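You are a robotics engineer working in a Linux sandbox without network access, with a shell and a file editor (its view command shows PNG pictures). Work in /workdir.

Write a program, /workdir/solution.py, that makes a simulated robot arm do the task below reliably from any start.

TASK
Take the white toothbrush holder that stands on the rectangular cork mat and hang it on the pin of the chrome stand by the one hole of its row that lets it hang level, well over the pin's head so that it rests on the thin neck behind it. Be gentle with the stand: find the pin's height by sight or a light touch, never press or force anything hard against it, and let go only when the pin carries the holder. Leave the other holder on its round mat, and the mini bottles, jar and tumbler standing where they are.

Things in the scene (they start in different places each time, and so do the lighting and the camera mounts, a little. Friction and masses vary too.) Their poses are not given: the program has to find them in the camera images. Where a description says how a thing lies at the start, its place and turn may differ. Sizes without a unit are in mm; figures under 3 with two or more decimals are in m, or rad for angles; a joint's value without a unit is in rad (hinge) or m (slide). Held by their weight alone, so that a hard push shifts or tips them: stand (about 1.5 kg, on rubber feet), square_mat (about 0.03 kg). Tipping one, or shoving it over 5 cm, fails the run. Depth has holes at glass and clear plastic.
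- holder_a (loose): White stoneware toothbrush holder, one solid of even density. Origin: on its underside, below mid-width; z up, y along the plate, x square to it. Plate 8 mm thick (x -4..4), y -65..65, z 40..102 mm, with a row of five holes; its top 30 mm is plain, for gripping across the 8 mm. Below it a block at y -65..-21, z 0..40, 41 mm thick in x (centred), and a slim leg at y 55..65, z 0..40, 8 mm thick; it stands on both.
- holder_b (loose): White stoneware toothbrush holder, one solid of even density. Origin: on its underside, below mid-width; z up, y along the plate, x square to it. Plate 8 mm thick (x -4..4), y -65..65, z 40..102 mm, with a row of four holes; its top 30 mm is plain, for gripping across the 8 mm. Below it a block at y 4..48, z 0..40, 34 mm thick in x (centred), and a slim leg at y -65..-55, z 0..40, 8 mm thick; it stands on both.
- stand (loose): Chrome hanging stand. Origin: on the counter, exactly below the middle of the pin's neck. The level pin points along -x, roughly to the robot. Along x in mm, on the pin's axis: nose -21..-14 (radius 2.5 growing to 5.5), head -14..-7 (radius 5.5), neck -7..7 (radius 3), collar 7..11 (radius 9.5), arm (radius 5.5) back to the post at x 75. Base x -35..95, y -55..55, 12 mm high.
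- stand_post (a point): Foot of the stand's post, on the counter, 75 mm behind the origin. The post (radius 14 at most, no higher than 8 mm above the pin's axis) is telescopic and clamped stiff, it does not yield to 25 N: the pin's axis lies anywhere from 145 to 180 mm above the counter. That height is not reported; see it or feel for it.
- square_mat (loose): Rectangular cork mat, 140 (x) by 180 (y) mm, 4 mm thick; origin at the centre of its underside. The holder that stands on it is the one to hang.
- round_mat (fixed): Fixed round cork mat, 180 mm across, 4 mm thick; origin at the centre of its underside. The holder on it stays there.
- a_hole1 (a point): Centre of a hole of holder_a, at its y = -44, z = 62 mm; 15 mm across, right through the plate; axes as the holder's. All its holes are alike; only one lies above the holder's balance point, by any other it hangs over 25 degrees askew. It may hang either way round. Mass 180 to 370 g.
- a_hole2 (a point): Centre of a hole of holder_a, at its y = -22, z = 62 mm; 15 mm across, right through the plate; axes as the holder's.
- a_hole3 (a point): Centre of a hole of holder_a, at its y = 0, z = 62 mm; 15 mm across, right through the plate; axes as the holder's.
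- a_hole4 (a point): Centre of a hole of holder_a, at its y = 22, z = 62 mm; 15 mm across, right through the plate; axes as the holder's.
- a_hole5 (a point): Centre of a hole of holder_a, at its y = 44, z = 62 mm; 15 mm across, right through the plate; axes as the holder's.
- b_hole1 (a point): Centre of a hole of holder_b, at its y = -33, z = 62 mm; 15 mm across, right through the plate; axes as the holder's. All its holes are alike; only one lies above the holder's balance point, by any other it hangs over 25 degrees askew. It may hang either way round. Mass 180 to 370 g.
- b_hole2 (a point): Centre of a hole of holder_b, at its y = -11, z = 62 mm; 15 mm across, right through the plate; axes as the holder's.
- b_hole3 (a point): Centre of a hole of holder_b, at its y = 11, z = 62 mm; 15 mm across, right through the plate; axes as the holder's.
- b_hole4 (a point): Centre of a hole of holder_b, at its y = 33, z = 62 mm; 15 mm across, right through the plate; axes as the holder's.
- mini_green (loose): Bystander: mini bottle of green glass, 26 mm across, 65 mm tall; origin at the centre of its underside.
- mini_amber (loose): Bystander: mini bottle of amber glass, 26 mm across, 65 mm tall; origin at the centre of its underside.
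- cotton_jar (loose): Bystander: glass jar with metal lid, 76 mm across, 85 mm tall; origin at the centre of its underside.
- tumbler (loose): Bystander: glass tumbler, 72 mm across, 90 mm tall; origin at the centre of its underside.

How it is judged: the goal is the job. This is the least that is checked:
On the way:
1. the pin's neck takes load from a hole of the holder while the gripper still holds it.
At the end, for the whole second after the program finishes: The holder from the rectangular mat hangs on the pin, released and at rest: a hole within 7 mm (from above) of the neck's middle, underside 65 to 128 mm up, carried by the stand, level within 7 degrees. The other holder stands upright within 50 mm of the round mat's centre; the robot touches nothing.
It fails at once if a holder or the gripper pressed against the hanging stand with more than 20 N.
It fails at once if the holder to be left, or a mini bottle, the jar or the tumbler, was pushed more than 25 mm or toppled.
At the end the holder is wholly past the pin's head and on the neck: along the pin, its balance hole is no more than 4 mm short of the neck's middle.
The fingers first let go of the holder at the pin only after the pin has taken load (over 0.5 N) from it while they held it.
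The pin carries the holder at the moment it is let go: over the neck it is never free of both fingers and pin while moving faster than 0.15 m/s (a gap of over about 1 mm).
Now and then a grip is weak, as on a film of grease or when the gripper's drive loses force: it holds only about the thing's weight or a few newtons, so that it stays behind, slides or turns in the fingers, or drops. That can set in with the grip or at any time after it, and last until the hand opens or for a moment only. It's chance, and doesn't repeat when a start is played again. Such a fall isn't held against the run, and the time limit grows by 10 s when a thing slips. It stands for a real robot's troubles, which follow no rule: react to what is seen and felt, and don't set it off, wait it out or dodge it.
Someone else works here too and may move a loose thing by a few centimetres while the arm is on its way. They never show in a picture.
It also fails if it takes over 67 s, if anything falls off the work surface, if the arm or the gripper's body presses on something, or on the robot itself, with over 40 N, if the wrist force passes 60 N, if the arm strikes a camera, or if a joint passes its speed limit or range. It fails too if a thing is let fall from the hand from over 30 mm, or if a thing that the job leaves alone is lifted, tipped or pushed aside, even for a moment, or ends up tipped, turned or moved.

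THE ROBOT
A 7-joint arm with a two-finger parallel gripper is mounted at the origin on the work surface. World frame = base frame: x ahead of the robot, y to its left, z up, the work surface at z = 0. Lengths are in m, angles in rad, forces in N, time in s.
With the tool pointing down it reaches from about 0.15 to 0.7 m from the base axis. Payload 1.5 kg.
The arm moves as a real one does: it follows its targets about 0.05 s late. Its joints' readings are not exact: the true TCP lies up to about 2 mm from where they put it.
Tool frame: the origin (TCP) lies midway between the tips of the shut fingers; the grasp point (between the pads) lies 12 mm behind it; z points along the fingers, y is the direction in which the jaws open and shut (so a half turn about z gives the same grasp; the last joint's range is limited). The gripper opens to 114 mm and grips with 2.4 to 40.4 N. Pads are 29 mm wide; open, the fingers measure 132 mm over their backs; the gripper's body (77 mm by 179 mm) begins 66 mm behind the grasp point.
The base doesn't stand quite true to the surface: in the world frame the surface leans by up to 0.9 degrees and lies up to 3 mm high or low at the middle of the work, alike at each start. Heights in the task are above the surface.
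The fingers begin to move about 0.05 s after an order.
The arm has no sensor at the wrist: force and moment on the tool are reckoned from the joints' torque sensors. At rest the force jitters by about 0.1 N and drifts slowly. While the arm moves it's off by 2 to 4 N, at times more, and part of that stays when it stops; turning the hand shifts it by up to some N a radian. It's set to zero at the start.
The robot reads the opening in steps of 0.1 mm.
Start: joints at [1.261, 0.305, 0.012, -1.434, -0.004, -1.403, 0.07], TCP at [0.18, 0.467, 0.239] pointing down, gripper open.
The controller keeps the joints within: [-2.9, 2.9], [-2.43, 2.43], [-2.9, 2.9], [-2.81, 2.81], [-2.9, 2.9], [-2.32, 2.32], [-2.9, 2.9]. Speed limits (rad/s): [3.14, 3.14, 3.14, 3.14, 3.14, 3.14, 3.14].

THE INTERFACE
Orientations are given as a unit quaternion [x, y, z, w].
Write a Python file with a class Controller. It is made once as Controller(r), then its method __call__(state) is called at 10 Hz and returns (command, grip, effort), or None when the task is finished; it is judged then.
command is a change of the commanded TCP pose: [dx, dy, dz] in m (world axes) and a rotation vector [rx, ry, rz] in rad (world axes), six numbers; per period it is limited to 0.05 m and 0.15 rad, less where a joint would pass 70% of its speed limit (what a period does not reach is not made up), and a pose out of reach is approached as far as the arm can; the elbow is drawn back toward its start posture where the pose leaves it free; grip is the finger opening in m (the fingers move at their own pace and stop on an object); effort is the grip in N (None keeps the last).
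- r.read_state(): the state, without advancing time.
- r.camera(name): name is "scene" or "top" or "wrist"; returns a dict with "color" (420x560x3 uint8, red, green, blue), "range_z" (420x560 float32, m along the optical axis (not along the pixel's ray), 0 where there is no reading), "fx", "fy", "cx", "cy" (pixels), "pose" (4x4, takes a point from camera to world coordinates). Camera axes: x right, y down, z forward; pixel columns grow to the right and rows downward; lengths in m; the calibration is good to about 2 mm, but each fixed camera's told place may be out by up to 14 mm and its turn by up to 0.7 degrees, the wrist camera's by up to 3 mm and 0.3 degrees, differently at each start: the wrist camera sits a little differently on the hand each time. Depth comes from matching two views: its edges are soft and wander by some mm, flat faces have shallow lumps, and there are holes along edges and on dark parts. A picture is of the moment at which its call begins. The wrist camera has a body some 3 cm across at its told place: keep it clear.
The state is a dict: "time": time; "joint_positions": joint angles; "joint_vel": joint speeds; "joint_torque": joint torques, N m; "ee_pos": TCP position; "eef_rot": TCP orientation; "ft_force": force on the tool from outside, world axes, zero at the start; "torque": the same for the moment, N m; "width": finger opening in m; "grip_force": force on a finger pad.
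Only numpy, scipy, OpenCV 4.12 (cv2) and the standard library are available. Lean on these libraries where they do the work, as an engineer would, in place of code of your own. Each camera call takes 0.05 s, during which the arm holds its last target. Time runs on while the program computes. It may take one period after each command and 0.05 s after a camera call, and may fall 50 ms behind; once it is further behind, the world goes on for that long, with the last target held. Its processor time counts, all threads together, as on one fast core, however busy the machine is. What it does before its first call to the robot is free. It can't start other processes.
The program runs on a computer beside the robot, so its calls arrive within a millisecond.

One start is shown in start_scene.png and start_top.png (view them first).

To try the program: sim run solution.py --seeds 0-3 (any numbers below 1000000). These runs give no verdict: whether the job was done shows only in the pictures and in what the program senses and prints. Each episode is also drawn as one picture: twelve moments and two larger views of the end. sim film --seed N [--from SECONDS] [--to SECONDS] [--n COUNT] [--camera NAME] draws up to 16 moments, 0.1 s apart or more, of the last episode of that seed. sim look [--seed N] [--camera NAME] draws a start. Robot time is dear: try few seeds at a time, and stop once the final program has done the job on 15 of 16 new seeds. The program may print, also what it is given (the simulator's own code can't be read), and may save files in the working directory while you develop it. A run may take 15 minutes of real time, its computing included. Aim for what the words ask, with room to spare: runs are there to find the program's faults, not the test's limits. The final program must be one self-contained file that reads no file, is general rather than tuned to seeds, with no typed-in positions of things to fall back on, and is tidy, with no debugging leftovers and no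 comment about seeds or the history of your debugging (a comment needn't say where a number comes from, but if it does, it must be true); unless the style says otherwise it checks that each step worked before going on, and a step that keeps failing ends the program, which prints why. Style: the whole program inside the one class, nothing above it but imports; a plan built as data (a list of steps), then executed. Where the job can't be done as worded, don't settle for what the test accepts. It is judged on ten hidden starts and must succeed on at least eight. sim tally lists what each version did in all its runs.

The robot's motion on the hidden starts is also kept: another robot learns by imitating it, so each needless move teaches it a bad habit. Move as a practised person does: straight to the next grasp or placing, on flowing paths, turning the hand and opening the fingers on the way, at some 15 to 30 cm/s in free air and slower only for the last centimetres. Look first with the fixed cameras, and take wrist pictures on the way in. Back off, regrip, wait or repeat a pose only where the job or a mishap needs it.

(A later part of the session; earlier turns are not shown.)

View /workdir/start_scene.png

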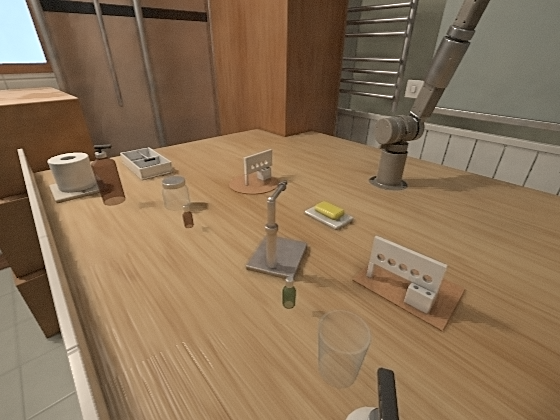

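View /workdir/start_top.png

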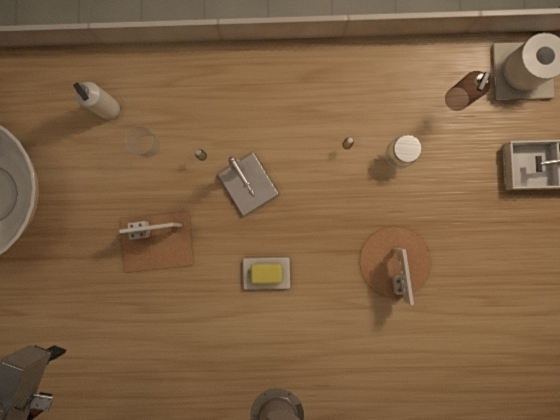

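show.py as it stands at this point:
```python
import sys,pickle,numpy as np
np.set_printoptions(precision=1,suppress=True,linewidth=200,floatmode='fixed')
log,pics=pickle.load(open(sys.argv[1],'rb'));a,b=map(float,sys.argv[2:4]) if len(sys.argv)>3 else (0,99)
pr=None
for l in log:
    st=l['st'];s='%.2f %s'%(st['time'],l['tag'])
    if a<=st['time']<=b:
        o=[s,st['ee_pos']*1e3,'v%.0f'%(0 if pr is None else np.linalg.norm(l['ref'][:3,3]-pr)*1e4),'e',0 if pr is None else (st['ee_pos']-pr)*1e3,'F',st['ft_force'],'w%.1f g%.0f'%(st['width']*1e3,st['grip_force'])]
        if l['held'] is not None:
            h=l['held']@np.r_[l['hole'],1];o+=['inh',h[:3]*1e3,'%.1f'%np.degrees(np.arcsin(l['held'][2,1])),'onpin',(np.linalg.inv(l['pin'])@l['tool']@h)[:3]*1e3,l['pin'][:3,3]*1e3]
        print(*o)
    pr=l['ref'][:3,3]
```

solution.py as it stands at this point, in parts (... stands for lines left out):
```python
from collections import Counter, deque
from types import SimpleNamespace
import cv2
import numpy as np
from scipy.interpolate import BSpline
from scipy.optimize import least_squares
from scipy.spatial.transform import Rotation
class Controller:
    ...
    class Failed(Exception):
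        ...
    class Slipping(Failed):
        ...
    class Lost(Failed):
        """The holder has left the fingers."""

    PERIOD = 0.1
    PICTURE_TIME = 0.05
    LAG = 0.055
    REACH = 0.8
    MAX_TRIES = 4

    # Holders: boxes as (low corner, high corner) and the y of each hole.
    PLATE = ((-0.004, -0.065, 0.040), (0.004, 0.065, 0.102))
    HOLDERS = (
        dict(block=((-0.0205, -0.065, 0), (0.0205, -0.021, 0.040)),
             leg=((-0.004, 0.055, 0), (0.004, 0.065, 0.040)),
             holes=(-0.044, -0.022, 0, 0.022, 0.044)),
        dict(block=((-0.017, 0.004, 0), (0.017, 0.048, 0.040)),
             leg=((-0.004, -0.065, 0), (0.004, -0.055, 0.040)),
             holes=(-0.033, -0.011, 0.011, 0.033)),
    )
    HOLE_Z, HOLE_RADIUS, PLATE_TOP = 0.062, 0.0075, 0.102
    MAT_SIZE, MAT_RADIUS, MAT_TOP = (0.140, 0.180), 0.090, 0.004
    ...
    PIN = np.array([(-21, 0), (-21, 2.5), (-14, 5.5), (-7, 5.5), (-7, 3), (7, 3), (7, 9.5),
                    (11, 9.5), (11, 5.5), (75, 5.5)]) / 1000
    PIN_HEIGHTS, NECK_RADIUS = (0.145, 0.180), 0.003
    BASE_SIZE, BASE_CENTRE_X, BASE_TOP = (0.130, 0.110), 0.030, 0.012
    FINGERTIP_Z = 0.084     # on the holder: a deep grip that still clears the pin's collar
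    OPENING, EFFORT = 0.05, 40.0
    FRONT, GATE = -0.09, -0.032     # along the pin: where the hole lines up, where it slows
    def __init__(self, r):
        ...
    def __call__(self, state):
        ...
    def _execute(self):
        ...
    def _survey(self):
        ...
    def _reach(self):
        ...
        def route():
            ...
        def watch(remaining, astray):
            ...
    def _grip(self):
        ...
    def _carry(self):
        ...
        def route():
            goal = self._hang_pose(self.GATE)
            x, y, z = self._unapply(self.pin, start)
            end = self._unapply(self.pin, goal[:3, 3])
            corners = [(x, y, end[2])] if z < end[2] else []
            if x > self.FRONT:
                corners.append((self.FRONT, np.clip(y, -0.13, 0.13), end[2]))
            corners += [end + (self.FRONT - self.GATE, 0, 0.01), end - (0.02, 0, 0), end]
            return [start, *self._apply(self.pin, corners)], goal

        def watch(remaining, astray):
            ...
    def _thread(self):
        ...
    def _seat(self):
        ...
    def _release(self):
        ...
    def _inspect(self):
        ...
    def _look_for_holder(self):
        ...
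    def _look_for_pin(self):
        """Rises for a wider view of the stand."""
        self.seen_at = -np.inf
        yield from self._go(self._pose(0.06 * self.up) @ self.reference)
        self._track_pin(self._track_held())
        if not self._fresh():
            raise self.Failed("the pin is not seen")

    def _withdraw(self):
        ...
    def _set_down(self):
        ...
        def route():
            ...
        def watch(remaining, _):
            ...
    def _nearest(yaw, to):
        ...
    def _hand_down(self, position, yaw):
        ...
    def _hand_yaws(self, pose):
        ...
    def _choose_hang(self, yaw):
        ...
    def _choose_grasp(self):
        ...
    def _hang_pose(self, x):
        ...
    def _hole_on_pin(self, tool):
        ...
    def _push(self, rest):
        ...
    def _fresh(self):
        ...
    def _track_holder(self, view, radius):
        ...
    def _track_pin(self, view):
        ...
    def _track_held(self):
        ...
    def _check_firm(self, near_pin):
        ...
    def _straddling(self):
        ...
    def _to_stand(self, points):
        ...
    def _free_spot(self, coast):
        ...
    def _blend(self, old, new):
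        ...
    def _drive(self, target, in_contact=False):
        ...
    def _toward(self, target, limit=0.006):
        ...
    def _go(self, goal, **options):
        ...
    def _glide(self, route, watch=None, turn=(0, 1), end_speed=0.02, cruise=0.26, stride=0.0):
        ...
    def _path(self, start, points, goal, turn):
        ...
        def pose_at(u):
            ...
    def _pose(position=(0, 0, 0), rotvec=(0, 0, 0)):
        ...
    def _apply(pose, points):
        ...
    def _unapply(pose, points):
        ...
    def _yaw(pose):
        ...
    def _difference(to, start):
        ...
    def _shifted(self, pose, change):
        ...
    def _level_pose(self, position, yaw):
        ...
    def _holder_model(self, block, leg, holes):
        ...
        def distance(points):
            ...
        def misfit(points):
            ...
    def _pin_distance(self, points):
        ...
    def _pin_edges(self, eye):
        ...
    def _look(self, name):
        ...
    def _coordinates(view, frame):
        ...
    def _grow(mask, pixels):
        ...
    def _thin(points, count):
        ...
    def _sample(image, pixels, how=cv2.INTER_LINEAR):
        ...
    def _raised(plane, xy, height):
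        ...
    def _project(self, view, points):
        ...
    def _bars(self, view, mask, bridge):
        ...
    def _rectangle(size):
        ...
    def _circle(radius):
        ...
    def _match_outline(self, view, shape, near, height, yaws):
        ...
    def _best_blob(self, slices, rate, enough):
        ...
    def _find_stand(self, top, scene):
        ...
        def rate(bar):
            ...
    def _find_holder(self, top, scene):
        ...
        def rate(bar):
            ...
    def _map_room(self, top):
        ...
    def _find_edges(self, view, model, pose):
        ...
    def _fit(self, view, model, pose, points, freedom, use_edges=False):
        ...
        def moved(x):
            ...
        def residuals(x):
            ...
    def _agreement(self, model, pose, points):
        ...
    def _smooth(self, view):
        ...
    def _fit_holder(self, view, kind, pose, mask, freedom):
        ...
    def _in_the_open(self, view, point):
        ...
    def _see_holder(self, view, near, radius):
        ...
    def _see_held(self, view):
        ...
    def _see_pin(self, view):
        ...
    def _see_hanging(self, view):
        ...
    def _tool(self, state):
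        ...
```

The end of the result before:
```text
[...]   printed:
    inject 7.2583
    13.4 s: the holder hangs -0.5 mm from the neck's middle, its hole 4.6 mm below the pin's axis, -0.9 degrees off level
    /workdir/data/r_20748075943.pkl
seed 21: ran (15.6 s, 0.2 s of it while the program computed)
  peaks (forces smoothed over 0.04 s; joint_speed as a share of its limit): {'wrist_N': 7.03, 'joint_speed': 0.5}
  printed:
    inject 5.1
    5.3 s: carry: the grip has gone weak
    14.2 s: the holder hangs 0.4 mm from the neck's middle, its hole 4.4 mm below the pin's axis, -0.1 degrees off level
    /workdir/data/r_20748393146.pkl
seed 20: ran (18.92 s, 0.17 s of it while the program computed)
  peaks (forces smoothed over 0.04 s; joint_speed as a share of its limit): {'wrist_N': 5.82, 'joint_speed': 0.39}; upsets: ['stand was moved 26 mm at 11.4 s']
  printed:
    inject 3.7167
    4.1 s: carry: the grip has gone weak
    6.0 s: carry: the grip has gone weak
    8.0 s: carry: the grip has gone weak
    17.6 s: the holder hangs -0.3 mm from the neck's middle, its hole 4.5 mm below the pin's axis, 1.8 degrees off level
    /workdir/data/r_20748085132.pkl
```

```bash
cd /workdir; python3 show.py data/r_20748085132.pkl 3.4 10.5| cut -c1-135; python3 show.py data/r_20748075943.pkl 6 13.5| cut -c1-160; python3 show.py data/r_20748077735.pkl 0 8| cut -c1-180
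```

```text
3.42 grip [442.5 335.7  93.4] v0 e [ 1.5  0.2 -0.6] F [1.0 0.2 2.2] w37.7 g0
3.52 grip [442.3 335.6  93.0] v0 e [ 1.3  0.2 -0.9] F [0.2 0.3 1.8] w26.6 g0
3.62 grip [442.1 335.6  92.7] v0 e [ 1.1  0.2 -1.2] F [0.4 0.0 1.8] w15.4 g0
3.72 carry [441.5 335.5  92.4] v50 e [ 0.5  0.1 -1.5] F [0.9 0.1 0.8] w7.9 g40 inh [-0.5  0.6 20.2] -0.3 onpin [ -96.7  445.0 -105.5] [
3.92 carry [440.6 334.6  93.8] v100 e [-0.4 -0.7 -5.1] F [0.2 0.2 0.7] w10.3 g0 inh [ 0.5  1.0 21.6] -0.1 onpin [ -96.9  444.9 -105.6] 
4.07 set_down [438.6 332.2 101.3] v28 e [-2.5 -2.0 -7.6] F [ 1.1  0.6 -0.9] w19.4 g0 inh [ 3.1  0.8 34.9] 0.4 onpin [ -98.6  445.1 -111
4.27 set_down [441.7 332.4 109.2] v0 e [ 2.1 -0.5  2.3] F [0.3 0.1 1.4] w20.0 g0 inh [ 3.1  0.8 34.9] 0.4 onpin [ -95.2  445.1 -103.4] 
4.37 set_down [442.4 332.8 109.3] v0 e [ 2.8 -0.1  2.4] F [-0.5  1.2  2.4] w22.4 g0 inh [ 3.1  0.8 34.9] 0.4 onpin [ -94.4  445.5 -103.
4.47 set_down [441.9 333.6 109.2] v0 e [2.3 0.7 2.3] F [-0.8  0.4  1.3] w32.2 g0 inh [ 3.1  0.8 34.9] 0.4 onpin [ -94.8  446.3 -103.5] 
4.57 set_down [441.0 334.0 108.8] v0 e [1.4 1.1 1.9] F [ 0.1 -0.1  0.7] w43.4 g0 inh [ 3.1  0.8 34.9] 0.4 onpin [ -95.8  446.7 -103.8] 
4.67 reach [440.6 334.8 108.4] v49 e [1.1 1.9 1.4] F [ 0.2 -0.5  0.9] w49.2 g0 inh [ 3.1  0.8 34.9] 0.4 onpin [ -96.0  447.6 -104.3] [ 
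4.82 reach [440.9 334.5 106.6] v38 e [0.6 0.7 4.5] F [1.2 0.5 1.8] w50.0 g0 inh [ 3.1  0.8 34.9] 0.4 onpin [ -95.8  447.3 -106.0] [ 571
4.92 reach [441.8 334.6 102.1] v30 e [0.8 0.2 3.7] F [-0.2  0.7  1.9] w50.0 g0 inh [ 3.1  0.8 34.9] 0.4 onpin [ -94.8  447.5 -110.5] [ 
5.02 reach [442.0 334.6  98.1] v17 e [ 0.6 -0.3  2.6] F [-0.8 -0.2  1.4] w50.0 g0 inh [ 3.1  0.8 34.9] 0.4 onpin [ -94.7  447.5 -114.6]
5.12 grip [442.0 334.9  95.1] v0 e [ 0.3 -0.3  1.2] F [-0.5  0.8  1.2] w50.0 g0 inh [ 3.1  0.8 34.9] 0.4 onpin [ -94.8  447.8 -117.5] [
5.22 grip [441.8 335.2  93.9] v0 e [ 0.1 -0.0  0.0] F [-0.5 -0.9  2.2] w47.5 g0 inh [ 3.1  0.8 34.9] 0.4 onpin [ -95.0  448.0 -118.7] [
5.32 grip [441.9 335.2  93.9] v0 e [0.2 0.0 0.0] F [-0.8 -0.3  1.4] w37.7 g0 inh [ 3.1  0.8 34.9] 0.4 onpin [ -94.8  448.0 -118.8] [ 57
5.42 grip [442.0 335.2  93.8] v0 e [ 0.4  0.0 -0.0] F [-1.0 -0.1  1.7] w26.6 g0 inh [ 3.1  0.8 34.9] 0.4 onpin [ -94.7  448.0 -118.8] [
5.52 grip [442.1 335.3  93.8] v0 e [ 0.5  0.1 -0.1] F [-0.9  0.0  1.9] w15.4 g0 inh [ 3.1  0.8 34.9] 0.4 onpin [ -94.6  448.1 -118.8] [
5.62 carry [441.8 335.2  93.6] v50 e [ 0.2 -0.0 -0.2] F [-0.3  1.1  0.3] w7.9 g40 inh [-0.5  0.4 21.4] -0.4 onpin [ -96.5  444.6 -105.5
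5.82 carry [440.9 334.4  93.6] v100 e [-0.8 -0.6 -5.2] F [-0.3  1.5 -0.5] w8.0 g14 inh [-0.3  0.5 21.5] -0.2 onpin [ -97.5  444.0 -105.
5.97 set_down [439.0 331.9  98.3] v44 e [ -2.7  -2.0 -10.5] F [-0.2  0.6 -1.1] w8.0 g9 inh [ 0.8  0.4 31.6] 0.2 onpin [ -99.4  442.6 -1
6.17 set_down [440.4 332.1 107.3] v9 e [1.8 0.5 0.5] F [ 1.2  0.7 -1.2] w7.9 g9 inh [ 0.1  0.6 34.7] -0.1 onpin [ -97.9  442.1 -105.1] 
6.32 set_down [440.1 331.9 107.2] v0 e [ 1.8 -0.0  1.2] F [-1.2  0.7  3.1] w7.9 g9 inh [ 0.1  0.6 34.7] -0.1 onpin [ -98.1  442.0 -105.
6.42 set_down [439.6 331.9 106.7] v0 e [1.2 0.0 0.7] F [-0.3  2.1  1.4] w10.3 g0 inh [ 0.1  0.6 34.7] -0.1 onpin [ -98.6  442.1 -105.7]
6.52 set_down [439.4 331.7 106.3] v0 e [ 1.1 -0.2  0.3] F [0.2 0.3 1.6] w20.1 g0 inh [ 0.1  0.6 34.7] -0.1 onpin [ -98.8  441.9 -106.1]
6.62 set_down [438.9 331.9 106.0] v0 e [ 0.5  0.0 -0.0] F [-0.3 -0.9  0.7] w31.2 g0 inh [ 0.1  0.6 34.7] -0.1 onpin [ -99.3  442.1 -106
6.72 reach [438.6 332.3 105.8] v49 e [ 0.2  0.4 -0.2] F [ 0.0 -0.2  0.5] w42.4 g0 inh [ 0.1  0.6 34.7] -0.1 onpin [ -99.6  442.6 -106.5
6.87 reach [438.8 332.9 104.9] v36 e [0.1 0.6 3.8] F [-0.3  0.4  0.6] w49.7 g0 inh [ 0.1  0.6 34.7] -0.1 onpin [ -99.2  443.2 -107.5] [
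6.97 reach [439.4 333.0 102.2] v28 e [0.4 0.5 4.7] F [-0.5  1.0  1.2] w50.0 g0 inh [ 0.1  0.6 34.7] -0.1 onpin [ -98.6  443.3 -110.1] [
7.07 reach [439.5 332.9  98.4] v10 e [0.2 0.1 3.6] F [-0.1 -1.1  0.9] w50.0 g0 inh [ 0.1  0.6 34.7] -0.1 onpin [ -98.6  443.1 -114.0] [
7.17 grip [439.5 332.8  95.4] v0 e [ 0.2 -0.1  1.5] F [-0.6  1.0  1.1] w50.0 g0 inh [ 0.1  0.6 34.7] -0.1 onpin [ -98.6  443.0 -117.0] 
7.27 grip [439.6 332.7  94.1] v0 e [ 0.3 -0.1  0.3] F [-0.9 -0.4  1.0] w47.5 g0 inh [ 0.1  0.6 34.7] -0.1 onpin [ -98.6  442.9 -118.3] 
7.37 grip [439.7 332.8  93.6] v0 e [ 0.4 -0.1 -0.2] F [-0.8 -0.2  0.7] w37.7 g0 inh [ 0.1  0.6 34.7] -0.1 onpin [ -98.5  442.9 -118.8] 
7.47 grip [439.6 332.8  93.3] v0 e [ 0.3 -0.1 -0.5] F [-0.4  1.0  1.2] w26.6 g0 inh [ 0.1  0.6 34.7] -0.1 onpin [ -98.6  442.9 -119.1] 
7.57 grip [439.4 332.6  93.2] v0 e [ 0.1 -0.2 -0.6] F [-1.1  0.8  0.4] w15.4 g0 inh [ 0.1  0.6 34.7] -0.1 onpin [ -98.8  442.8 -119.2] 
7.67 carry [439.2 332.6  93.2] v50 e [-0.1 -0.3 -0.6] F [-0.6  0.7  0.2] w7.9 g40 inh [-0.1  0.4 21.2] -0.1 onpin [ -99.2  442.6 -105.7
7.87 carry [438.0 331.6  93.2] v100 e [-1.3 -1.1 -5.6] F [1.4 0.9 0.8] w8.0 g13 inh [-0.0  0.4 21.2] 0.0 onpin [-100.5  441.7 -105.6] [
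8.02 set_down [436.4 329.6  98.0] v43 e [ -3.0  -2.0 -10.8] F [-0.4  1.0 -0.6] w8.0 g6 inh [ 1.2  0.5 31.4] 0.4 onpin [-102.0  440.8 -1
8.22 set_down [437.6 329.6 106.8] v11 e [ 1.6 -0.1  0.0] F [-0.7  0.2  0.6] w7.9 g6 inh [ 0.7  0.5 34.4] 0.1 onpin [-100.8  440.4 -105.
8.37 set_down [436.6 330.0 106.5] v0 e [0.8 0.0 0.7] F [-0.1 -0.5  1.0] w7.9 g6 inh [ 0.7  0.5 34.4] 0.1 onpin [-101.7  440.8 -105.6] [
8.47 set_down [436.2 329.8 105.7] v0 e [ 0.5 -0.2 -0.0] F [0.0 0.1 0.5] w10.4 g0 inh [ 0.7  0.5 34.4] 0.1 onpin [-102.1  440.6 -106.4] 
8.57 set_down [436.6 329.6 105.5] v0 e [ 0.9 -0.3 -0.3] F [0.5 1.3 0.3] w20.2 g0 inh [ 0.7  0.5 34.4] 0.1 onpin [-101.6  440.5 -106.6] 
8.67 set_down [437.2 330.2 105.4] v0 e [ 1.5  0.3 -0.4] F [0.0 0.1 0.5] w31.3 g0 inh [ 0.7  0.5 34.4] 0.1 onpin [-100.9  441.1 -106.7] 
8.77 reach [436.8 329.8 105.3] v49 e [ 1.0 -0.1 -0.4] F [-0.1  0.1  0.6] w42.5 g0 inh [ 0.7  0.5 34.4] 0.1 onpin [-101.4  440.7 -106.8]
8.92 reach [436.5 329.9 104.1] v35 e [ 0.3 -0.5  3.2] F [-0.9  0.8  0.8] w49.7 g0 inh [ 0.7  0.5 34.4] 0.1 onpin [-101.6  440.8 -108.0]
9.02 reach [436.5 330.9 101.6] v28 e [-0.1  0.2  4.2] F [ 0.1 -0.2  1.3] w50.0 g0 inh [ 0.7  0.5 34.4] 0.1 onpin [-101.5  441.9 -110.6]
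9.12 reach [436.4 331.5  97.9] v9 e [-0.4  0.5  3.2] F [-0.4  1.2  1.4] w50.0 g0 inh [ 0.7  0.5 34.4] 0.1 onpin [-101.6  442.5 -114.2] 
9.22 grip [436.3 331.3  94.9] v0 e [-0.6  0.3  1.2] F [-1.3  1.4  0.7] w50.0 g0 inh [ 0.7  0.5 34.4] 0.1 onpin [-101.8  442.3 -117.2] [
9.32 grip [436.5 331.1  93.8] v0 e [-0.4 -0.0 -0.0] F [-0.7  1.2  1.7] w47.5 g0 inh [ 0.7  0.5 34.4] 0.1 onpin [-101.6  442.0 -118.3] [
9.42 grip [436.7 330.8  93.3] v0 e [-0.3 -0.3 -0.5] F [ 0.5 -0.0  3.1] w37.7 g0 inh [ 0.7  0.5 34.4] 0.1 onpin [-101.5  441.7 -118.8] [
9.52 grip [436.7 330.6  93.0] v0 e [-0.2 -0.4 -0.7] F [0.7 1.1 2.6] w26.6 g0 inh [ 0.7  0.5 34.4] 0.1 onpin [-101.5  441.5 -119.1] [ 57
9.62 grip [436.8 330.6  93.0] v0 e [-0.1 -0.4 -0.8] F [0.8 0.9 2.3] w15.4 g0 inh [ 0.7  0.5 34.4] 0.1 onpin [-101.5  441.5 -119.1] [ 57
9.72 carry [436.7 330.6  92.9] v50 e [-0.2 -0.4 -0.8] F [1.3 0.7 2.5] w7.9 g40 inh [-0.1  0.5 20.8] -0.3 onpin [-101.8  440.8 -105.6] [
9.92 carry [436.2 330.3  93.0] v100 e [-0.8 -0.7 -5.8] F [1.8 1.2 0.9] w7.9 g40 inh [-0.1  0.4 20.8] -0.2 onpin [-102.4  440.5 -105.5] 
10.07 carry [433.4 327.9  97.1] v150 e [ -3.6  -1.9 -11.6] F [-0.2  0.8 -2.3] w7.9 g40 inh [-0.1  0.5 20.9] -0.2 onpin [-105.6  438.2 -
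10.22 carry [435.9 327.7 111.7] v199 e [ -1.4   1.7 -11.5] F [-0.1  2.0 -1.2] w7.9 g40 inh [-0.1  0.5 20.9] -0.1 onpin [-102.8  438.0  
10.37 carry [437.4 322.0 129.5] v236 e [ -0.8   5.5 -11.3] F [ 1.8  2.1 -1.9] w7.9 g40 inh [-0.1  0.5 20.9] -0.1 onpin [-101.6  432.4  
10.47 carry [436.8 309.8 147.9] v259 e [-3.1  9.5 -9.9] F [-0.1  1.5 -2.6] w7.9 g40 inh [-0.1  0.5 20.9] -0.1 onpin [-103.2  420.4  -50
6.01 carry [519.3  69.0 190.8] v260 e [-1.2 12.2  1.1] F [ 0.2  0.8 -3.5] w7.9 g40 inh [-0.8  0.9 20.5] -0.2 onpin [-68.8 121.4   3.4] [651.5  20.6 167.3]
6.11 carry [523.1  43.4 192.4] v238 e [-5.1 11.4  1.7] F [-1.0  0.3 -1.9] w7.9 g40 inh [-0.8  0.9 20.5] -0.2 onpin [-82.3  99.4   5.1] [651.5  20.6 167.3]
6.21 carry [532.7  19.3 194.2] v259 e [-7.7  7.6  2.1] F [ 0.4 -1.6 -1.0] w7.9 g40 inh [-0.8  1.0 20.4] -0.2 onpin [-90.4  74.8   7.3] [651.5  20.6 167.3]
6.36 carry [543.9  -1.9 196.0] v237 e [-13.8   5.7   2.2] F [-6.6  2.5 -3.8] w7.9 g40 inh [-0.7  0.9 20.4] -0.0 onpin [-103.1   49.7   16.3] [655.9  26.9 160.2]
6.51 carry [561.5 -14.8 195.2] v200 e [-16.1   5.2   4.1] F [-8.5 -1.4 -1.9] w7.9 g40 inh [-0.7  1.0 20.3] -0.1 onpin [-98.1  28.5  15.6] [656.0  27.0 160.2]
6.66 carry [579.7 -27.8 191.8] v145 e [-17.5  -5.6   4.3] F [-10.0  -1.3  -0.3] w7.9 g40 inh [-0.7  0.9 20.3] -0.1 onpin [-92.8   6.7  12.0] [655.9  27.0 160.4]
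6.81 carry [595.8 -21.4 186.9] v145 e [-12.1  -8.4   3.1] F [-6.0 -2.1 -3.2] w7.9 g40 inh [-0.7  0.8 20.3] -0.1 onpin [-76.4   1.2   6.8] [655.9  26.9 160.5]
6.96 carry [607.9  -8.3 182.8] v96 e [-10.8  -4.5   1.3] F [-5.2  0.7 -1.2] w7.9 g40 inh [-0.6  0.8 20.4] 0.1 onpin [-58.6   3.4   2.4] [655.9  26.9 160.5]
7.11 carry [617.7  -0.3 180.4] v54 e [-8.3 -2.7 -0.5] F [-5.9 -2.3 -1.2] w7.9 g40 inh [-0.7  0.8 20.4] -0.1 onpin [-46.0   3.1  -0.2] [656.0  26.9 160.6]
7.26 thread [625.3   4.1 179.4] v3 e [-4.8 -1.9 -1.4] F [-3.0 -0.5 -1.5] w7.9 g40 inh [-0.7  0.8 20.4] -0.1 onpin [-37.4   1.5  -1.3] [656.0  26.9 160.6]
7.36 thread [632.0   7.1 178.0] v3 e [ 1.8  0.8 -2.7] F [ 3.1  0.7 -3.4] w8.1 g2 inh [-0.6  0.8 20.6] 0.1 onpin [-29.9  -0.4  -3.0] [655.9  26.8 160.7]
7.51 thread [629.0   5.7 178.4] v1 e [-1.1 -0.5 -2.6] F [ 0.0 -1.2 -2.9] w8.0 g2 inh [-0.5  0.8 20.7] 0.3 onpin [-33.4   0.4  -2.7] [655.9  26.8 160.7]
7.66 thread [631.3   5.8 178.4] v1 e [ 1.2 -0.4 -2.7] F [ 0.9 -0.2 -2.7] w8.0 g2 inh [-0.5  0.8 20.7] 0.3 onpin [-31.5  -1.0  -2.7] [656.0  26.9 160.7]
7.81 thread [630.9   5.9 177.8] v1 e [ 0.7 -0.4 -3.3] F [ 0.2 -0.8 -2.6] w8.0 g2 inh [-0.5  0.8 20.7] 0.2 onpin [-31.8  -0.7  -3.4] [656.0  26.9 160.8]
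7.96 thread [631.0   6.4 177.7] v2 e [ 0.9  0.2 -3.5] F [-0.6 -0.2 -2.4] w8.0 g2 inh [-0.5  0.9 20.7] 0.2 onpin [-31.1  -0.4  -3.5] [655.9  26.8 160.8]
8.11 thread [628.7   6.7 178.9] v1 e [-1.3  0.6 -2.2] F [-0.2 -1.4 -3.0] w8.0 g2 inh [-0.5  0.8 20.7] 0.3 onpin [-32.7   1.4  -2.2] [655.8  26.7 160.7]
8.26 thread [628.9   6.3 179.9] v1 e [-1.1  0.3 -1.2] F [ 1.2 -0.8 -2.7] w8.0 g2 inh [-0.4  0.8 20.8] 0.3 onpin [-32.8   1.0  -1.3] [655.8  26.7 160.7]
8.41 thread [629.4   5.8 180.3] v40 e [-0.7 -0.2 -0.8] F [ 0.1 -0.6 -2.9] w8.0 g2 inh [-0.6  0.8 20.7] 0.1 onpin [-32.7   0.2  -0.7] [655.8  26.7 160.7]
8.56 thread [629.4   6.3 181.1] v41 e [-3.8 -2.3  0.0] F [-0.7 -0.5 -3.4] w8.0 g2 inh [-0.6  0.8 20.7] 0.1 onpin [-32.5   0.5   0.0] [655.9  26.8 160.7]
8.71 thread [635.1   9.1 183.1] v41 e [-1.2 -2.2  2.0] F [-0.9 -0.8 -2.0] w8.0 g2 inh [-0.6  0.8 20.6] 0.0 onpin [-26.2  -1.1   2.0] [656.0  26.9 160.8]
8.86 thread [636.3  10.7 182.0] v39 e [-3.1 -3.3  0.9] F [-1.0 -2.6 -1.5] w8.0 g2 inh [-0.6  0.8 20.6] 0.1 onpin [-24.4  -0.4   0.9] [655.9  26.7 160.8]
9.01 thread [642.0  14.0 180.8] v42 e [-0.5 -2.3 -0.4] F [ 1.4 -1.4 -3.0] w8.0 g2 inh [-0.6  0.8 20.6] 0.1 onpin [-18.0  -1.5  -0.4] [656.1  26.9 160.8]
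9.16 thread [643.0  16.8 180.5] v42 e [-2.7 -2.2 -0.7] F [-0.3 -0.5 -1.9] w8.0 g2 inh [-0.5  0.8 20.7] 0.2 onpin [-15.8   0.2  -0.8] [656.3  27.0 160.8]
9.31 thread [648.1  19.8 180.4] v40 e [-0.9 -1.9 -1.0] F [ 1.3 -1.3 -2.6] w8.0 g2 inh [-0.6  0.8 20.7] 0.1 onpin [-9.9 -1.0 -0.9] [656.3  27.0 160.8]
9.46 thread [649.4  22.7 180.6] v20 e [-2.7 -1.5 -0.8] F [ 1.9 -1.5 -1.8] w8.0 g2 inh [-0.5  0.8 20.7] 0.2 onpin [-7.1  0.6 -0.7] [656.3  27.0 160.8]
9.61 thread [654.2  24.8 180.4] v20 e [ 0.6 -0.6 -1.0] F [-0.2 -0.6 -1.7] w8.0 g2 inh [-0.4  0.8 20.8] 0.3 onpin [-1.9 -0.8 -1.1] [656.3  27.0 160.8]
9.76 seat [652.9  25.3 180.5] v15 e [-2.3 -1.4 -1.1] F [-1.1 -1.3 -2.5] w8.0 g2 inh [-0.5  0.8 20.8] 0.3 onpin [-2.8  0.4 -1.0] [656.3  27.0 160.8]
9.91 seat [656.5  26.9 180.2] v15 e [1.3 0.2 0.2] F [ 1.8 -0.7 -1.7] w8.0 g2 inh [-0.5  0.9 20.8] 0.3 onpin [ 1.2 -0.7 -1.3] [656.3  27.0 160.8]
10.06 seat [654.7  26.8 179.7] v5 e [-0.5  0.0  1.2] F [ 0.4 -1.4 -2.1] w8.0 g2 inh [-0.4  0.8 20.8] 0.3 onpin [-0.4  0.4 -1.8] [656.3  27.0 160.8]
10.21 seat [657.3  27.1 178.9] v5 e [2.1 0.4 0.9] F [ 0.1 -0.9 -2.1] w8.0 g2 inh [-0.4  0.8 20.8] 0.3 onpin [ 2.0 -1.1 -2.6] [656.3  27.0 160.8]
10.36 seat [654.4  27.2 177.6] v5 e [-0.8  0.4  0.0] F [ 1.1 -1.7 -2.8] w8.0 g2 inh [-0.5  0.8 20.7] 0.2 onpin [-0.4  0.8 -3.9] [656.3  27.0 160.8]
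10.51 seat [654.9  27.1 177.1] v5 e [-0.2  0.4  0.1] F [ 0.9 -0.6 -0.8] w8.0 g2 inh [-0.5  0.8 20.7] 0.2 onpin [ 0.0  0.4 -4.4] [656.3  27.0 160.8]
10.66 seat [655.0  27.1 177.0] v5 e [-0.2  0.3  0.4] F [ 0.1 -0.1  2.4] w8.0 g2 inh [-0.5  0.8 20.7] 0.2 onpin [ 0.0  0.3 -4.4] [656.3  27.0 160.8]
10.81 release [655.4  26.7 176.7] v0 e [ 0.2 -0.1  0.6] F [-0.2 -0.6  5.3] w8.0 g2 inh [ 0.3  0.8 20.3] 1.1 onpin [ 0.0  0.5 -4.4] [656.3  27.0 160.8]
10.96 release [656.7  26.2 175.4] v0 e [ 1.5 -0.6 -0.7] F [0.1 0.1 0.6] w10.4 g0 inh [ 0.3  0.8 20.3] 1.1 onpin [ 0.8 -0.7 -5.6] [656.3  27.0 160.8]
11.06 release [657.0  26.2 174.9] v0 e [ 1.8 -0.6 -1.1] F [0.1 0.2 1.0] w20.2 g0 inh [ 0.3  0.8 20.3] 1.1 onpin [ 1.0 -0.9 -6.1] [656.3  27.0 160.8]
11.16 release [655.3  26.1 174.9] v50 e [ 0.1 -0.7 -1.1] F [ 0.1 -0.3  1.6] w31.3 g0 inh [ 0.3  0.8 20.3] 1.1 onpin [-0.4  0.1 -6.1] [656.3  27.0 160.8]
11.26 release [652.9  26.0 175.1] v100 e [-2.2 -0.7 -5.9] F [ 2.6  0.1 -0.9] w42.6 g0 inh [ 0.3  0.8 20.3] 1.1 onpin [-2.4  1.7 -5.9] [656.3  27.0 160.8]
11.36 release [652.8  26.2 181.0] v138 e [ -2.4  -0.5 -10.0] F [ 1.1 -0.6 -0.3] w49.1 g0 inh [ 0.3  0.8 20.3] 1.1 onpin [-2.4  2.0  0.0] [656.3  27.0 160.8]
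11.46 release [653.8  26.1 191.7] v108 e [ -1.2  -0.4 -13.0] F [ 0.3 -1.1 -0.7] w49.9 g0 inh [ 0.3  0.8 20.3] 1.1 onpin [-1.5  1.3 10.7] [656.3  27.0 160.8]
11.56 release [654.7  26.0 204.6] v84 e [ -0.3  -0.4 -11.0] F [ 0.8 -1.8  0.6] w50.0 g0 inh [ 0.3  0.8 20.3] 1.1 onpin [-0.8  0.7 23.5] [656.3  27.0 160.8]
11.66 release [654.8  26.0 215.3] v65 e [-0.1 -0.3 -8.6] F [-0.8 -1.5 -0.7] w50.0 g0 inh [ 0.3  0.8 20.3] 1.1 onpin [-0.5  0.6 34.3] [656.3  27.0 160.8]
11.76 release [655.0  26.0 224.3] v6 e [ 0.1 -0.3 -6.1] F [ 2.2 -1.2 -0.3] w50.0 g0 inh [ 0.3  0.8 20.3] 1.1 onpin [-0.3  0.5 43.3] [656.3  27.0 160.8]
11.86 inspect [655.1  26.0 229.3] v0 e [ 0.2 -0.3 -1.7] F [ 0.2 -1.4 -0.7] w50.0 g0 inh [ 0.3  0.8 20.3] 1.1 onpin [-0.1  0.4 48.3] [656.3  27.0 160.8]
12.01 inspect [654.5  26.1 229.7] v0 e [-0.4 -0.2 -1.3] F [-2.0 -1.6  0.0] w50.0 g0 inh [ 0.3  0.8 20.3] 1.1 onpin [-0.5  0.9 48.7] [656.3  27.0 160.8]
12.16 inspect [654.5  26.1 230.1] v0 e [-0.4 -0.2 -0.9] F [-0.7 -1.3 -0.2] w50.0 g0 inh [ 0.3  0.8 20.3] 1.1 onpin [-0.5  0.8 49.1] [656.3  27.0 160.8]
12.31 inspect [654.6  26.1 230.4] v0 e [-0.3 -0.1 -0.6] F [-0.5 -1.2  0.0] w50.0 g0 inh [ 0.3  0.8 20.3] 1.1 onpin [-0.4  0.8 49.4] [656.3  27.0 160.8]
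12.46 inspect [654.9  26.2 230.8] v0 e [ 0.0 -0.1 -0.2] F [-0.3 -2.0 -0.0] w50.0 g0 inh [ 0.3  0.8 20.3] 1.1 onpin [-0.1  0.6 49.8] [656.3  27.0 160.8]
12.61 inspect [655.0  26.2 230.9] v0 e [ 0.1 -0.1 -0.1] F [-0.3 -2.4  0.3] w50.0 g0 inh [ 0.3  0.8 20.3] 1.1 onpin [ 0.0  0.6 49.9] [656.3  27.0 160.8]
12.76 inspect [655.1  26.2 230.9] v0 e [ 0.2 -0.1 -0.1] F [-0.2 -2.3  0.4] w50.0 g0 inh [ 0.3  0.8 20.3] 1.1 onpin [ 0.1  0.6 49.9] [656.3  27.0 160.8]
12.91 inspect [655.1  26.2 230.9] v0 e [ 0.2 -0.1 -0.1] F [-0.2 -2.0  0.3] w50.0 g0 inh [ 0.3  0.8 20.3] 1.1 onpin [ 0.1  0.6 49.9] [656.3  27.0 160.8]
13.06 inspect [655.1  26.3 231.0] v0 e [ 0.2 -0.0 -0.1] F [-0.3 -1.9  0.4] w50.0 g0 inh [ 0.3  0.8 20.3] 1.1 onpin [ 0.1  0.6 49.9] [656.3  27.0 160.8]
13.21 inspect [655.1  26.3 231.0] v0 e [ 0.2 -0.0 -0.1] F [-0.7 -1.8  0.5] w50.0 g0 inh [ 0.3  0.8 20.3] 1.1 onpin [ 0.2  0.6 50.0] [656.3  27.0 160.8]
13.36 inspect [655.1  26.3 231.0] v0 e [ 0.3 -0.0 -0.0] F [-0.5 -1.5  0.6] w50.0 g0 inh [ 0.3  0.8 20.3] 1.1 onpin [ 0.2  0.6 50.0] [656.3  27.0 160.8]
0.00 survey [177.4 465.5 236.5] v0 e 0 F [0.0 0.0 0.0] w114.2 g0
0.10 reach [177.6 465.5 236.5] v50 e [ 0.2 -0.1  0.0] F [ 0.2 -0.3 -0.6] w111.8 g0
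0.53 reach [178.2 464.8 237.3] v100 e [-2.6  2.9  0.8] F [0.4 1.6 0.1] w64.6 g0
0.63 reach [182.0 460.5 238.0] v150 e [-5.5  6.1  1.5] F [-1.1  0.4 -0.0] w53.7 g0
0.73 reach [192.7 450.3 238.2] v200 e [-4.9  7.0  1.9] F [-1.6  0.9  0.2] w50.5 g0
0.83 reach [204.8 437.3 238.0] v250 e [-6.3  8.8  2.1] F [-1.1  1.5 -0.5] w50.1 g0
0.93 reach [220.2 420.6 237.3] v260 e [-7.6 10.6  2.4] F [-2.5  2.7 -0.7] w50.0 g0
1.03 reach [238.0 401.3 236.1] v260 e [-7.2 10.5  2.8] F [-1.3  1.7  0.2] w50.0 g0
1.13 reach [255.6 381.7 233.9] v260 e [-7.0 10.1  3.0] F [-1.6  1.6 -0.4] w50.0 g0
1.23 reach [273.0 362.3 230.6] v260 e [-6.9  9.7  3.5] F [-0.8  2.6  0.1] w50.0 g0
1.38 reach [289.7 342.4 225.6] v309 e [-7.3  8.5  4.3] F [-1.6  3.1  0.1] w50.0 g0
1.53 reach [307.5 324.4 220.8] v275 e [-12.4  10.2   5.8] F [-1.4  1.4  1.5] w50.0 g0
1.68 reach [330.5 303.9 212.6] v172 e [-7.3  5.7 11.1] F [-2.7  4.7 -0.4] w50.0 g0
1.83 reach [343.9 291.5 197.7] v218 e [ 1.6 -3.6 12.4] F [-1.1  1.2  0.8] w50.0 g0
1.98 reach [343.7 297.6 177.9] v255 e [-0.3  3.3 14.4] F [-2.9  4.4  0.6] w50.0 g0
2.13 reach [348.3 293.9 154.1] v176 e [ 3.3 -0.0 16.0] F [-0.3  0.8  1.1] w50.0 g0
2.28 reach [347.8 295.3 131.9] v118 e [ 2.2  1.5 11.4] F [-0.7  2.7  2.1] w50.0 g0
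2.43 reach [347.7 295.1 117.0] v79 e [1.8 1.4 8.2] F [-0.7  1.1  1.5] w50.0 g0
2.58 reach [347.5 293.9 106.4] v35 e [1.5 0.2 5.5] F [-1.0  2.2  1.8] w50.0 g0
2.68 reach [348.0 294.2 100.3] v27 e [1.8 0.5 3.0] F [-1.2  3.1  0.2] w50.0 g0
2.78 reach [347.0 293.2  96.9] v7 e [ 0.8 -0.5  2.3] F [0.1 2.0 0.4] w50.0 g0
2.88 grip [347.6 294.2  95.2] v0 e [1.4 0.5 1.2] F [-1.7  1.4 -0.1] w50.0 g0
2.98 grip [347.5 294.5  94.8] v0 e [1.2 0.7 0.8] F [-1.2  3.0  0.3] w47.5 g0
3.08 grip [347.4 294.3  94.5] v0 e [1.1 0.6 0.6] F [-0.6  2.7  0.0] w37.7 g0
3.18 grip [347.2 294.2  94.3] v0 e [0.9 0.4 0.4] F [-1.2  2.5 -0.2] w26.6 g0
3.28 grip [347.1 294.1  94.1] v0 e [0.8 0.4 0.2] F [-0.2  2.3  0.8] w15.4 g0
3.38 carry [346.3 293.7  94.0] v50 e [0.1 0.0 0.1] F [-0.6  3.0  0.1] w7.9 g40 inh [-0.3  1.3 21.9] 0.1 onpin [-346.3  292.8  -77.6] [643.7 -49.9 150.0]
3.58 carry [346.2 293.6  94.1] v100 e [-0.2  0.1 -4.8] F [-0.7  3.7 -3.6] w7.9 g40 inh [-0.2  1.3 21.9] 0.1 onpin [-346.5  292.7  -77.4] [643.7 -49.9 150.0]
3.73 carry [342.4 289.4  99.8] v149 e [-4.9 -2.7 -9.0] F [-3.1  0.7 -5.8] w7.9 g40 inh [-0.1  1.3 21.9] 0.1 onpin [-349.9  287.7  -71.8] [643.7 -49.9 150.0]
3.88 carry [348.5 290.6 114.3] v199 e [-1.9  3.7 -8.1] F [-0.9  3.2 -2.9] w7.9 g40 inh [-0.1  1.3 21.9] 0.1 onpin [-343.7  290.3  -57.3] [643.7 -49.9 150.0]
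4.03 carry [353.4 283.7 129.0] v234 e [-4.0  8.0 -8.3] F [-1.6  3.7 -3.2] w7.9 g40 inh [-0.1  1.3 21.9] 0.1 onpin [-337.7  284.3  -42.6] [643.7 -49.9 150.0]
4.13 carry [362.3 269.5 143.7] v260 e [-5.5 10.5 -6.2] F [-1.1  3.2 -1.6] w7.9 g40 inh [-0.1  1.3 21.9] 0.1 onpin [-326.6  271.7  -27.9] [643.7 -49.9 150.0]
4.23 carry [375.1 250.4 155.1] v260 e [-5.5 11.9 -4.4] F [-1.0  3.4 -3.2] w7.9 g40 inh [-0.1  1.3 21.9] 0.1 onpin [-310.9  255.0  -16.5] [643.7 -49.9 150.0]
4.33 carry [388.7 228.8 163.1] v260 e [-5.3 11.6 -2.9] F [-0.2  2.4 -3.5] w7.9 g40 inh [-0.1  1.3 21.9] 0.1 onpin [-294.0  235.7   -8.5] [643.7 -49.9 150.0]
4.43 carry [401.9 206.9 168.9] v260 e [-5.7 11.4 -1.6] F [ 0.5  2.4 -4.1] w7.9 g40 inh [-0.1  1.3 21.9] 0.1 onpin [-277.5  216.3   -2.7] [643.7 -49.9 150.0]
4.53 carry [415.3 184.8 174.3] v260 e [-6.1 11.1  0.8] F [-0.6  3.9 -3.6] w7.9 g40 inh [-0.1  1.3 21.9] 0.1 onpin [-260.8  196.5    2.8] [643.7 -49.9 150.0]
4.63 carry [428.3 162.5 177.1] v260 e [-6.9 10.8  1.7] F [-1.3  2.3 -2.6] w7.9 g40 inh [-0.1  1.3 21.9] 0.1 onpin [-244.5  176.5    5.6] [643.7 -49.9 150.0]
4.73 carry [441.7 140.5 178.3] v260 e [-7.4 10.7  1.8] F [-1.8  1.6 -4.3] w7.9 g40 inh [-0.1  1.3 21.9] 0.1 onpin [-227.8  156.7    6.8] [643.7 -49.9 150.0]
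4.83 carry [455.8 118.7 179.0] v260 e [-7.2 10.9  1.8] F [-1.7  1.6 -2.8] w7.9 g40 inh [-0.1  1.3 21.9] 0.1 onpin [-210.4  137.5    7.4] [643.7 -49.9 150.0]
4.93 carry [469.6  96.9 179.2] v260 e [-7.4 11.0  1.5] F [-1.3  3.2 -2.8] w7.9 g40 inh [-0.1  1.3 21.9] 0.1 onpin [-193.4  118.0    7.7] [643.7 -49.9 150.0]
5.03 carry [483.9  75.3 179.5] v260 e [-7.4 11.1  1.3] F [-1.9  2.6 -3.7] w7.9 g40 inh [-0.1  1.3 21.9] 0.1 onpin [-176.0   98.8    8.0] [643.7 -49.9 150.0]
5.13 carry [498.2  53.8 179.7] v251 e [-7.4 11.2  1.1] F [-1.6  2.5 -3.1] w7.9 g40 inh [-0.1  1.3 21.9] 0.1 onpin [-158.4   79.8    8.2] [643.7 -49.9 150.0]
5.23 carry [512.7  31.8 180.0] v112 e [-7.2  9.9  1.1] F [-0.2  2.4 -3.6] w7.9 g40 inh [-0.1  1.0 21.9] 0.1 onpin [-123.2    8.8    8.0] [634.2   3.7 150.6]
5.38 carry [521.9  10.0 181.1] v116 e [-8.6 -8.3  1.9] F [-5.9 -0.7 -3.4] w7.9 g40 inh [-0.1  0.9 21.9] 0.2 onpin [-111.0  -11.5    9.0] [634.3   3.7 150.7]
5.53 carry [533.7  23.2 179.2] v149 e [-8.0  8.2 -0.1] F [-5.4  5.3 -2.9] w7.9 g40 inh [-0.0  0.9 21.9] 0.1 onpin [-101.6    3.8    7.0] [634.3   3.7 150.7]
5.68 carry [546.0  13.5 178.7] v139 e [-9.5  4.3  0.2] F [-6.1  0.8 -2.7] w7.9 g40 inh [-0.1  0.8 21.9] 0.2 onpin [-88.2  -4.3   6.5] [634.5   3.9 150.8]
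5.83 carry [559.2   7.4 177.1] v104 e [-9.9 -0.7  1.1] F [-6.0  2.5 -2.4] w7.9 g40 inh [-0.0  0.9 22.0] 0.1 onpin [-74.3  -7.9   4.7] [634.6   4.0 150.8]
5.98 carry [570.9   8.6 174.5] v70 e [-8.3 -0.5  0.3] F [-6.7  1.3 -0.8] w7.9 g40 inh [ 0.0  0.8 22.0] 0.1 onpin [-62.9  -4.6   2.0] [634.6   4.0 150.9]
6.13 carry [580.7  12.4 172.8] v97 e [-5.5  3.0 -0.5] F [-4.9  0.9 -1.5] w7.9 g40 inh [-0.0  0.8 22.0] 0.1 onpin [-54.0   0.6   0.2] [634.7   4.0 150.9]
6.28 carry [589.9  10.6 172.3] v63 e [-6.0  1.9 -0.5] F [-3.5  2.7 -1.8] w7.9 g40 inh [ 0.1  0.8 22.1] -0.1 onpin [-44.6   0.1  -0.6] [634.8   4.1 151.0]
6.43 thread [598.3   7.3 171.8] v5 e [-3.9 -0.9 -1.0] F [-3.0  1.1 -1.5] w7.9 g40 inh [ 0.1  0.8 22.1] -0.1 onpin [-35.8  -2.0  -1.1] [634.8   4.1 151.0]
6.53 thread [605.4   6.6 170.8] v4 e [ 3.2 -2.1 -2.1] F [ 2.8  1.7 -3.3] w7.9 g40 inh [-0.0  0.9 22.0] 0.1 onpin [-28.1  -1.6  -2.1] [634.5   4.1 151.0]
6.68 thread [602.8   7.7 171.0] v2 e [ 0.9 -0.9 -1.9] F [-0.8  0.1 -1.7] w7.9 g40 inh [-0.1  0.9 22.0] 0.2 onpin [-31.1  -1.0  -1.9] [634.7   4.1 151.1]
6.83 thread [602.5  10.9 170.6] v2 e [ 0.6  2.1 -2.3] F [-1.7  1.2 -3.5] w7.9 g40 inh [-0.0  0.9 22.1] 0.1 onpin [-32.0   2.2  -2.4] [634.8   4.1 151.1]
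6.98 thread [604.1  10.5 170.6] v1 e [ 2.0  1.8 -2.4] F [-0.2  0.9 -5.0] w7.9 g40 inh [ 0.0  0.9 22.1] 0.1 onpin [-30.2   2.2  -2.4] [634.7   4.1 151.0]
7.13 thread [602.8   9.1 171.8] v40 e [ 0.7  0.5 -1.2] F [-0.7  1.4 -2.5] w7.9 g40 inh [ 0.1  0.8 22.1] 0.0 onpin [-31.4   0.7  -1.2] [634.7   4.1 151.0]
7.28 thread [601.1   8.2 172.4] v41 e [-4.9  0.3 -0.6] F [ 0.8  1.6 -4.6] w7.9 g40 inh [ 0.1  0.8 22.1] -0.1 onpin [-33.1  -0.4  -0.6] [634.8   4.1 151.0]
7.43 thread [607.7   7.1 175.2] v40 e [-2.4 -0.3  2.2] F [-2.1  0.3 -4.5] w7.9 g40 inh [ 0.1  0.9 22.1] -0.0 onpin [-26.1  -0.6   2.2] [634.8   4.1 151.0]
7.58 thread [610.5   7.1 174.3] v39 e [-3.5  0.2  1.3] F [-1.9  2.7 -2.8] w7.9 g40 inh [ 0.1  0.9 22.1] -0.1 onpin [-23.4  -0.3   1.2] [634.7   4.1 151.1]
7.73 thread [617.0   6.2 173.2] v40 e [-0.8 -0.1  0.1] F [-1.0  2.0 -2.2] w7.9 g40 inh [ 0.1  0.9 22.1] -0.1 onpin [-16.7  -0.4   0.1] [634.7   4.2 151.1]
7.88 thread [618.5   6.2 172.8] v40 e [-3.3  0.3 -0.3] F [-1.4  3.0 -2.1] w7.9 g40 inh [ 0.1  0.9 22.0] -0.0 onpin [-15.5  -0.2  -0.3] [634.7   4.2 151.1]
```

```bash
cd /workdir; python3 - <<'E'
s=open('solution.py').read()
def rep(a,b):
    global s
    assert s.count(a)==1,a
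    s=s.replace(a,b)
rep("self.GATE, 0, 0.01)","self.GATE, 0, 0)")
rep("MAX_TRIES = 4","MAX_TRIES = 6")
rep('''        yield from self._go(self._pose(0.06 * self.up) @ self.reference)
        self._track_pin''','''        rise = self._pose((self.pin[2, 3] + 0.09 - self.reference[2, 3]) * self.up)
        yield from self._go(rise @ self.reference)
        self._track_pin''')
open('solution.py','w').write(s)
E
sim run solution.py --seeds 100-107 | grep -v drawn
```

```text
seed 100: ran (13.41 s, 0.26 s of it while the program computed)
  peaks (forces smoothed over 0.04 s; joint_speed as a share of its limit): {'wrist_N': 7.65, 'joint_speed': 0.35}
  printed:
    12.1 s: the holder hangs 0.9 mm from the neck's middle, its hole 4.4 mm below the pin's axis, 0.1 degrees off level
seed 101: ran (11.82 s, 0.17 s of it while the program computed)
  peaks (forces smoothed over 0.04 s; joint_speed as a share of its limit): {'wrist_N': 6.15, 'joint_speed': 0.37}
  printed:
    10.5 s: the holder hangs -0.5 mm from the neck's middle, its hole 4.5 mm below the pin's axis, -1.3 degrees off level
seed 102: ran (11.61 s, 0.21 s of it while the program computed)
  peaks (forces smoothed over 0.04 s; joint_speed as a share of its limit): {'wrist_N': 7.12, 'joint_speed': 0.42}; upsets: ['stand was moved 26 mm at 5.3 s']
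  printed:
    10.3 s: the holder hangs 0.3 mm from the neck's middle, its hole 4.4 mm below the pin's axis, 0.6 degrees off level
seed 103: ran (12.93 s, 0.23 s of it while the program computed)
  peaks (forces smoothed over 0.04 s; joint_speed as a share of its limit): {'wrist_N': 7.04, 'joint_speed': 0.65}; upsets: ['stand was moved 18 mm at 5.5 s']
  printed:
    11.6 s: the holder hangs 0.7 mm from the neck's middle, its hole 4.6 mm below the pin's axis, -0.1 degrees off level
seed 104: ran (12.93 s, 0.23 s of it while the program computed)
  peaks (forces smoothed over 0.04 s; joint_speed as a share of its limit): {'wrist_N': 6.78, 'joint_speed': 0.39}
  printed:
    11.6 s: the holder hangs 0.9 mm from the neck's middle, its hole 4.6 mm below the pin's axis, -0.6 degrees off level
seed 105: ran (15.11 s, 0.21 s of it while the program computed)
  peaks (forces smoothed over 0.04 s; joint_speed as a share of its limit): {'wrist_N': 9.93, 'joint_speed': 0.49}; upsets: ['stand was moved 29 mm at 6.5 s']
  printed:
    13.8 s: the holder hangs 1.7 mm from the neck's middle, its hole 4.6 mm below the pin's axis, 0.3 degrees off level
seed 106: ran (13.66 s, 0.11 s of it while the program computed)
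  peaks (forces smoothed over 0.04 s; joint_speed as a share of its limit): {'wrist_N': 7.05, 'joint_speed': 0.32}
  printed:
    12.3 s: the holder hangs -0.3 mm from the neck's middle, its hole 4.5 mm below the pin's axis, 1.4 degrees off level
seed 107: ran (15.62 s, 0.17 s of it while the program computed)
  peaks (forces smoothed over 0.04 s; joint_speed as a share of its limit): {'wrist_N': 7.15, 'joint_speed': 0.31}
  printed:
    14.3 s: the holder hangs 0.8 mm from the neck's middle, its hole 4.6 mm below the pin's axis, -2.3 degrees off level
8 run
```

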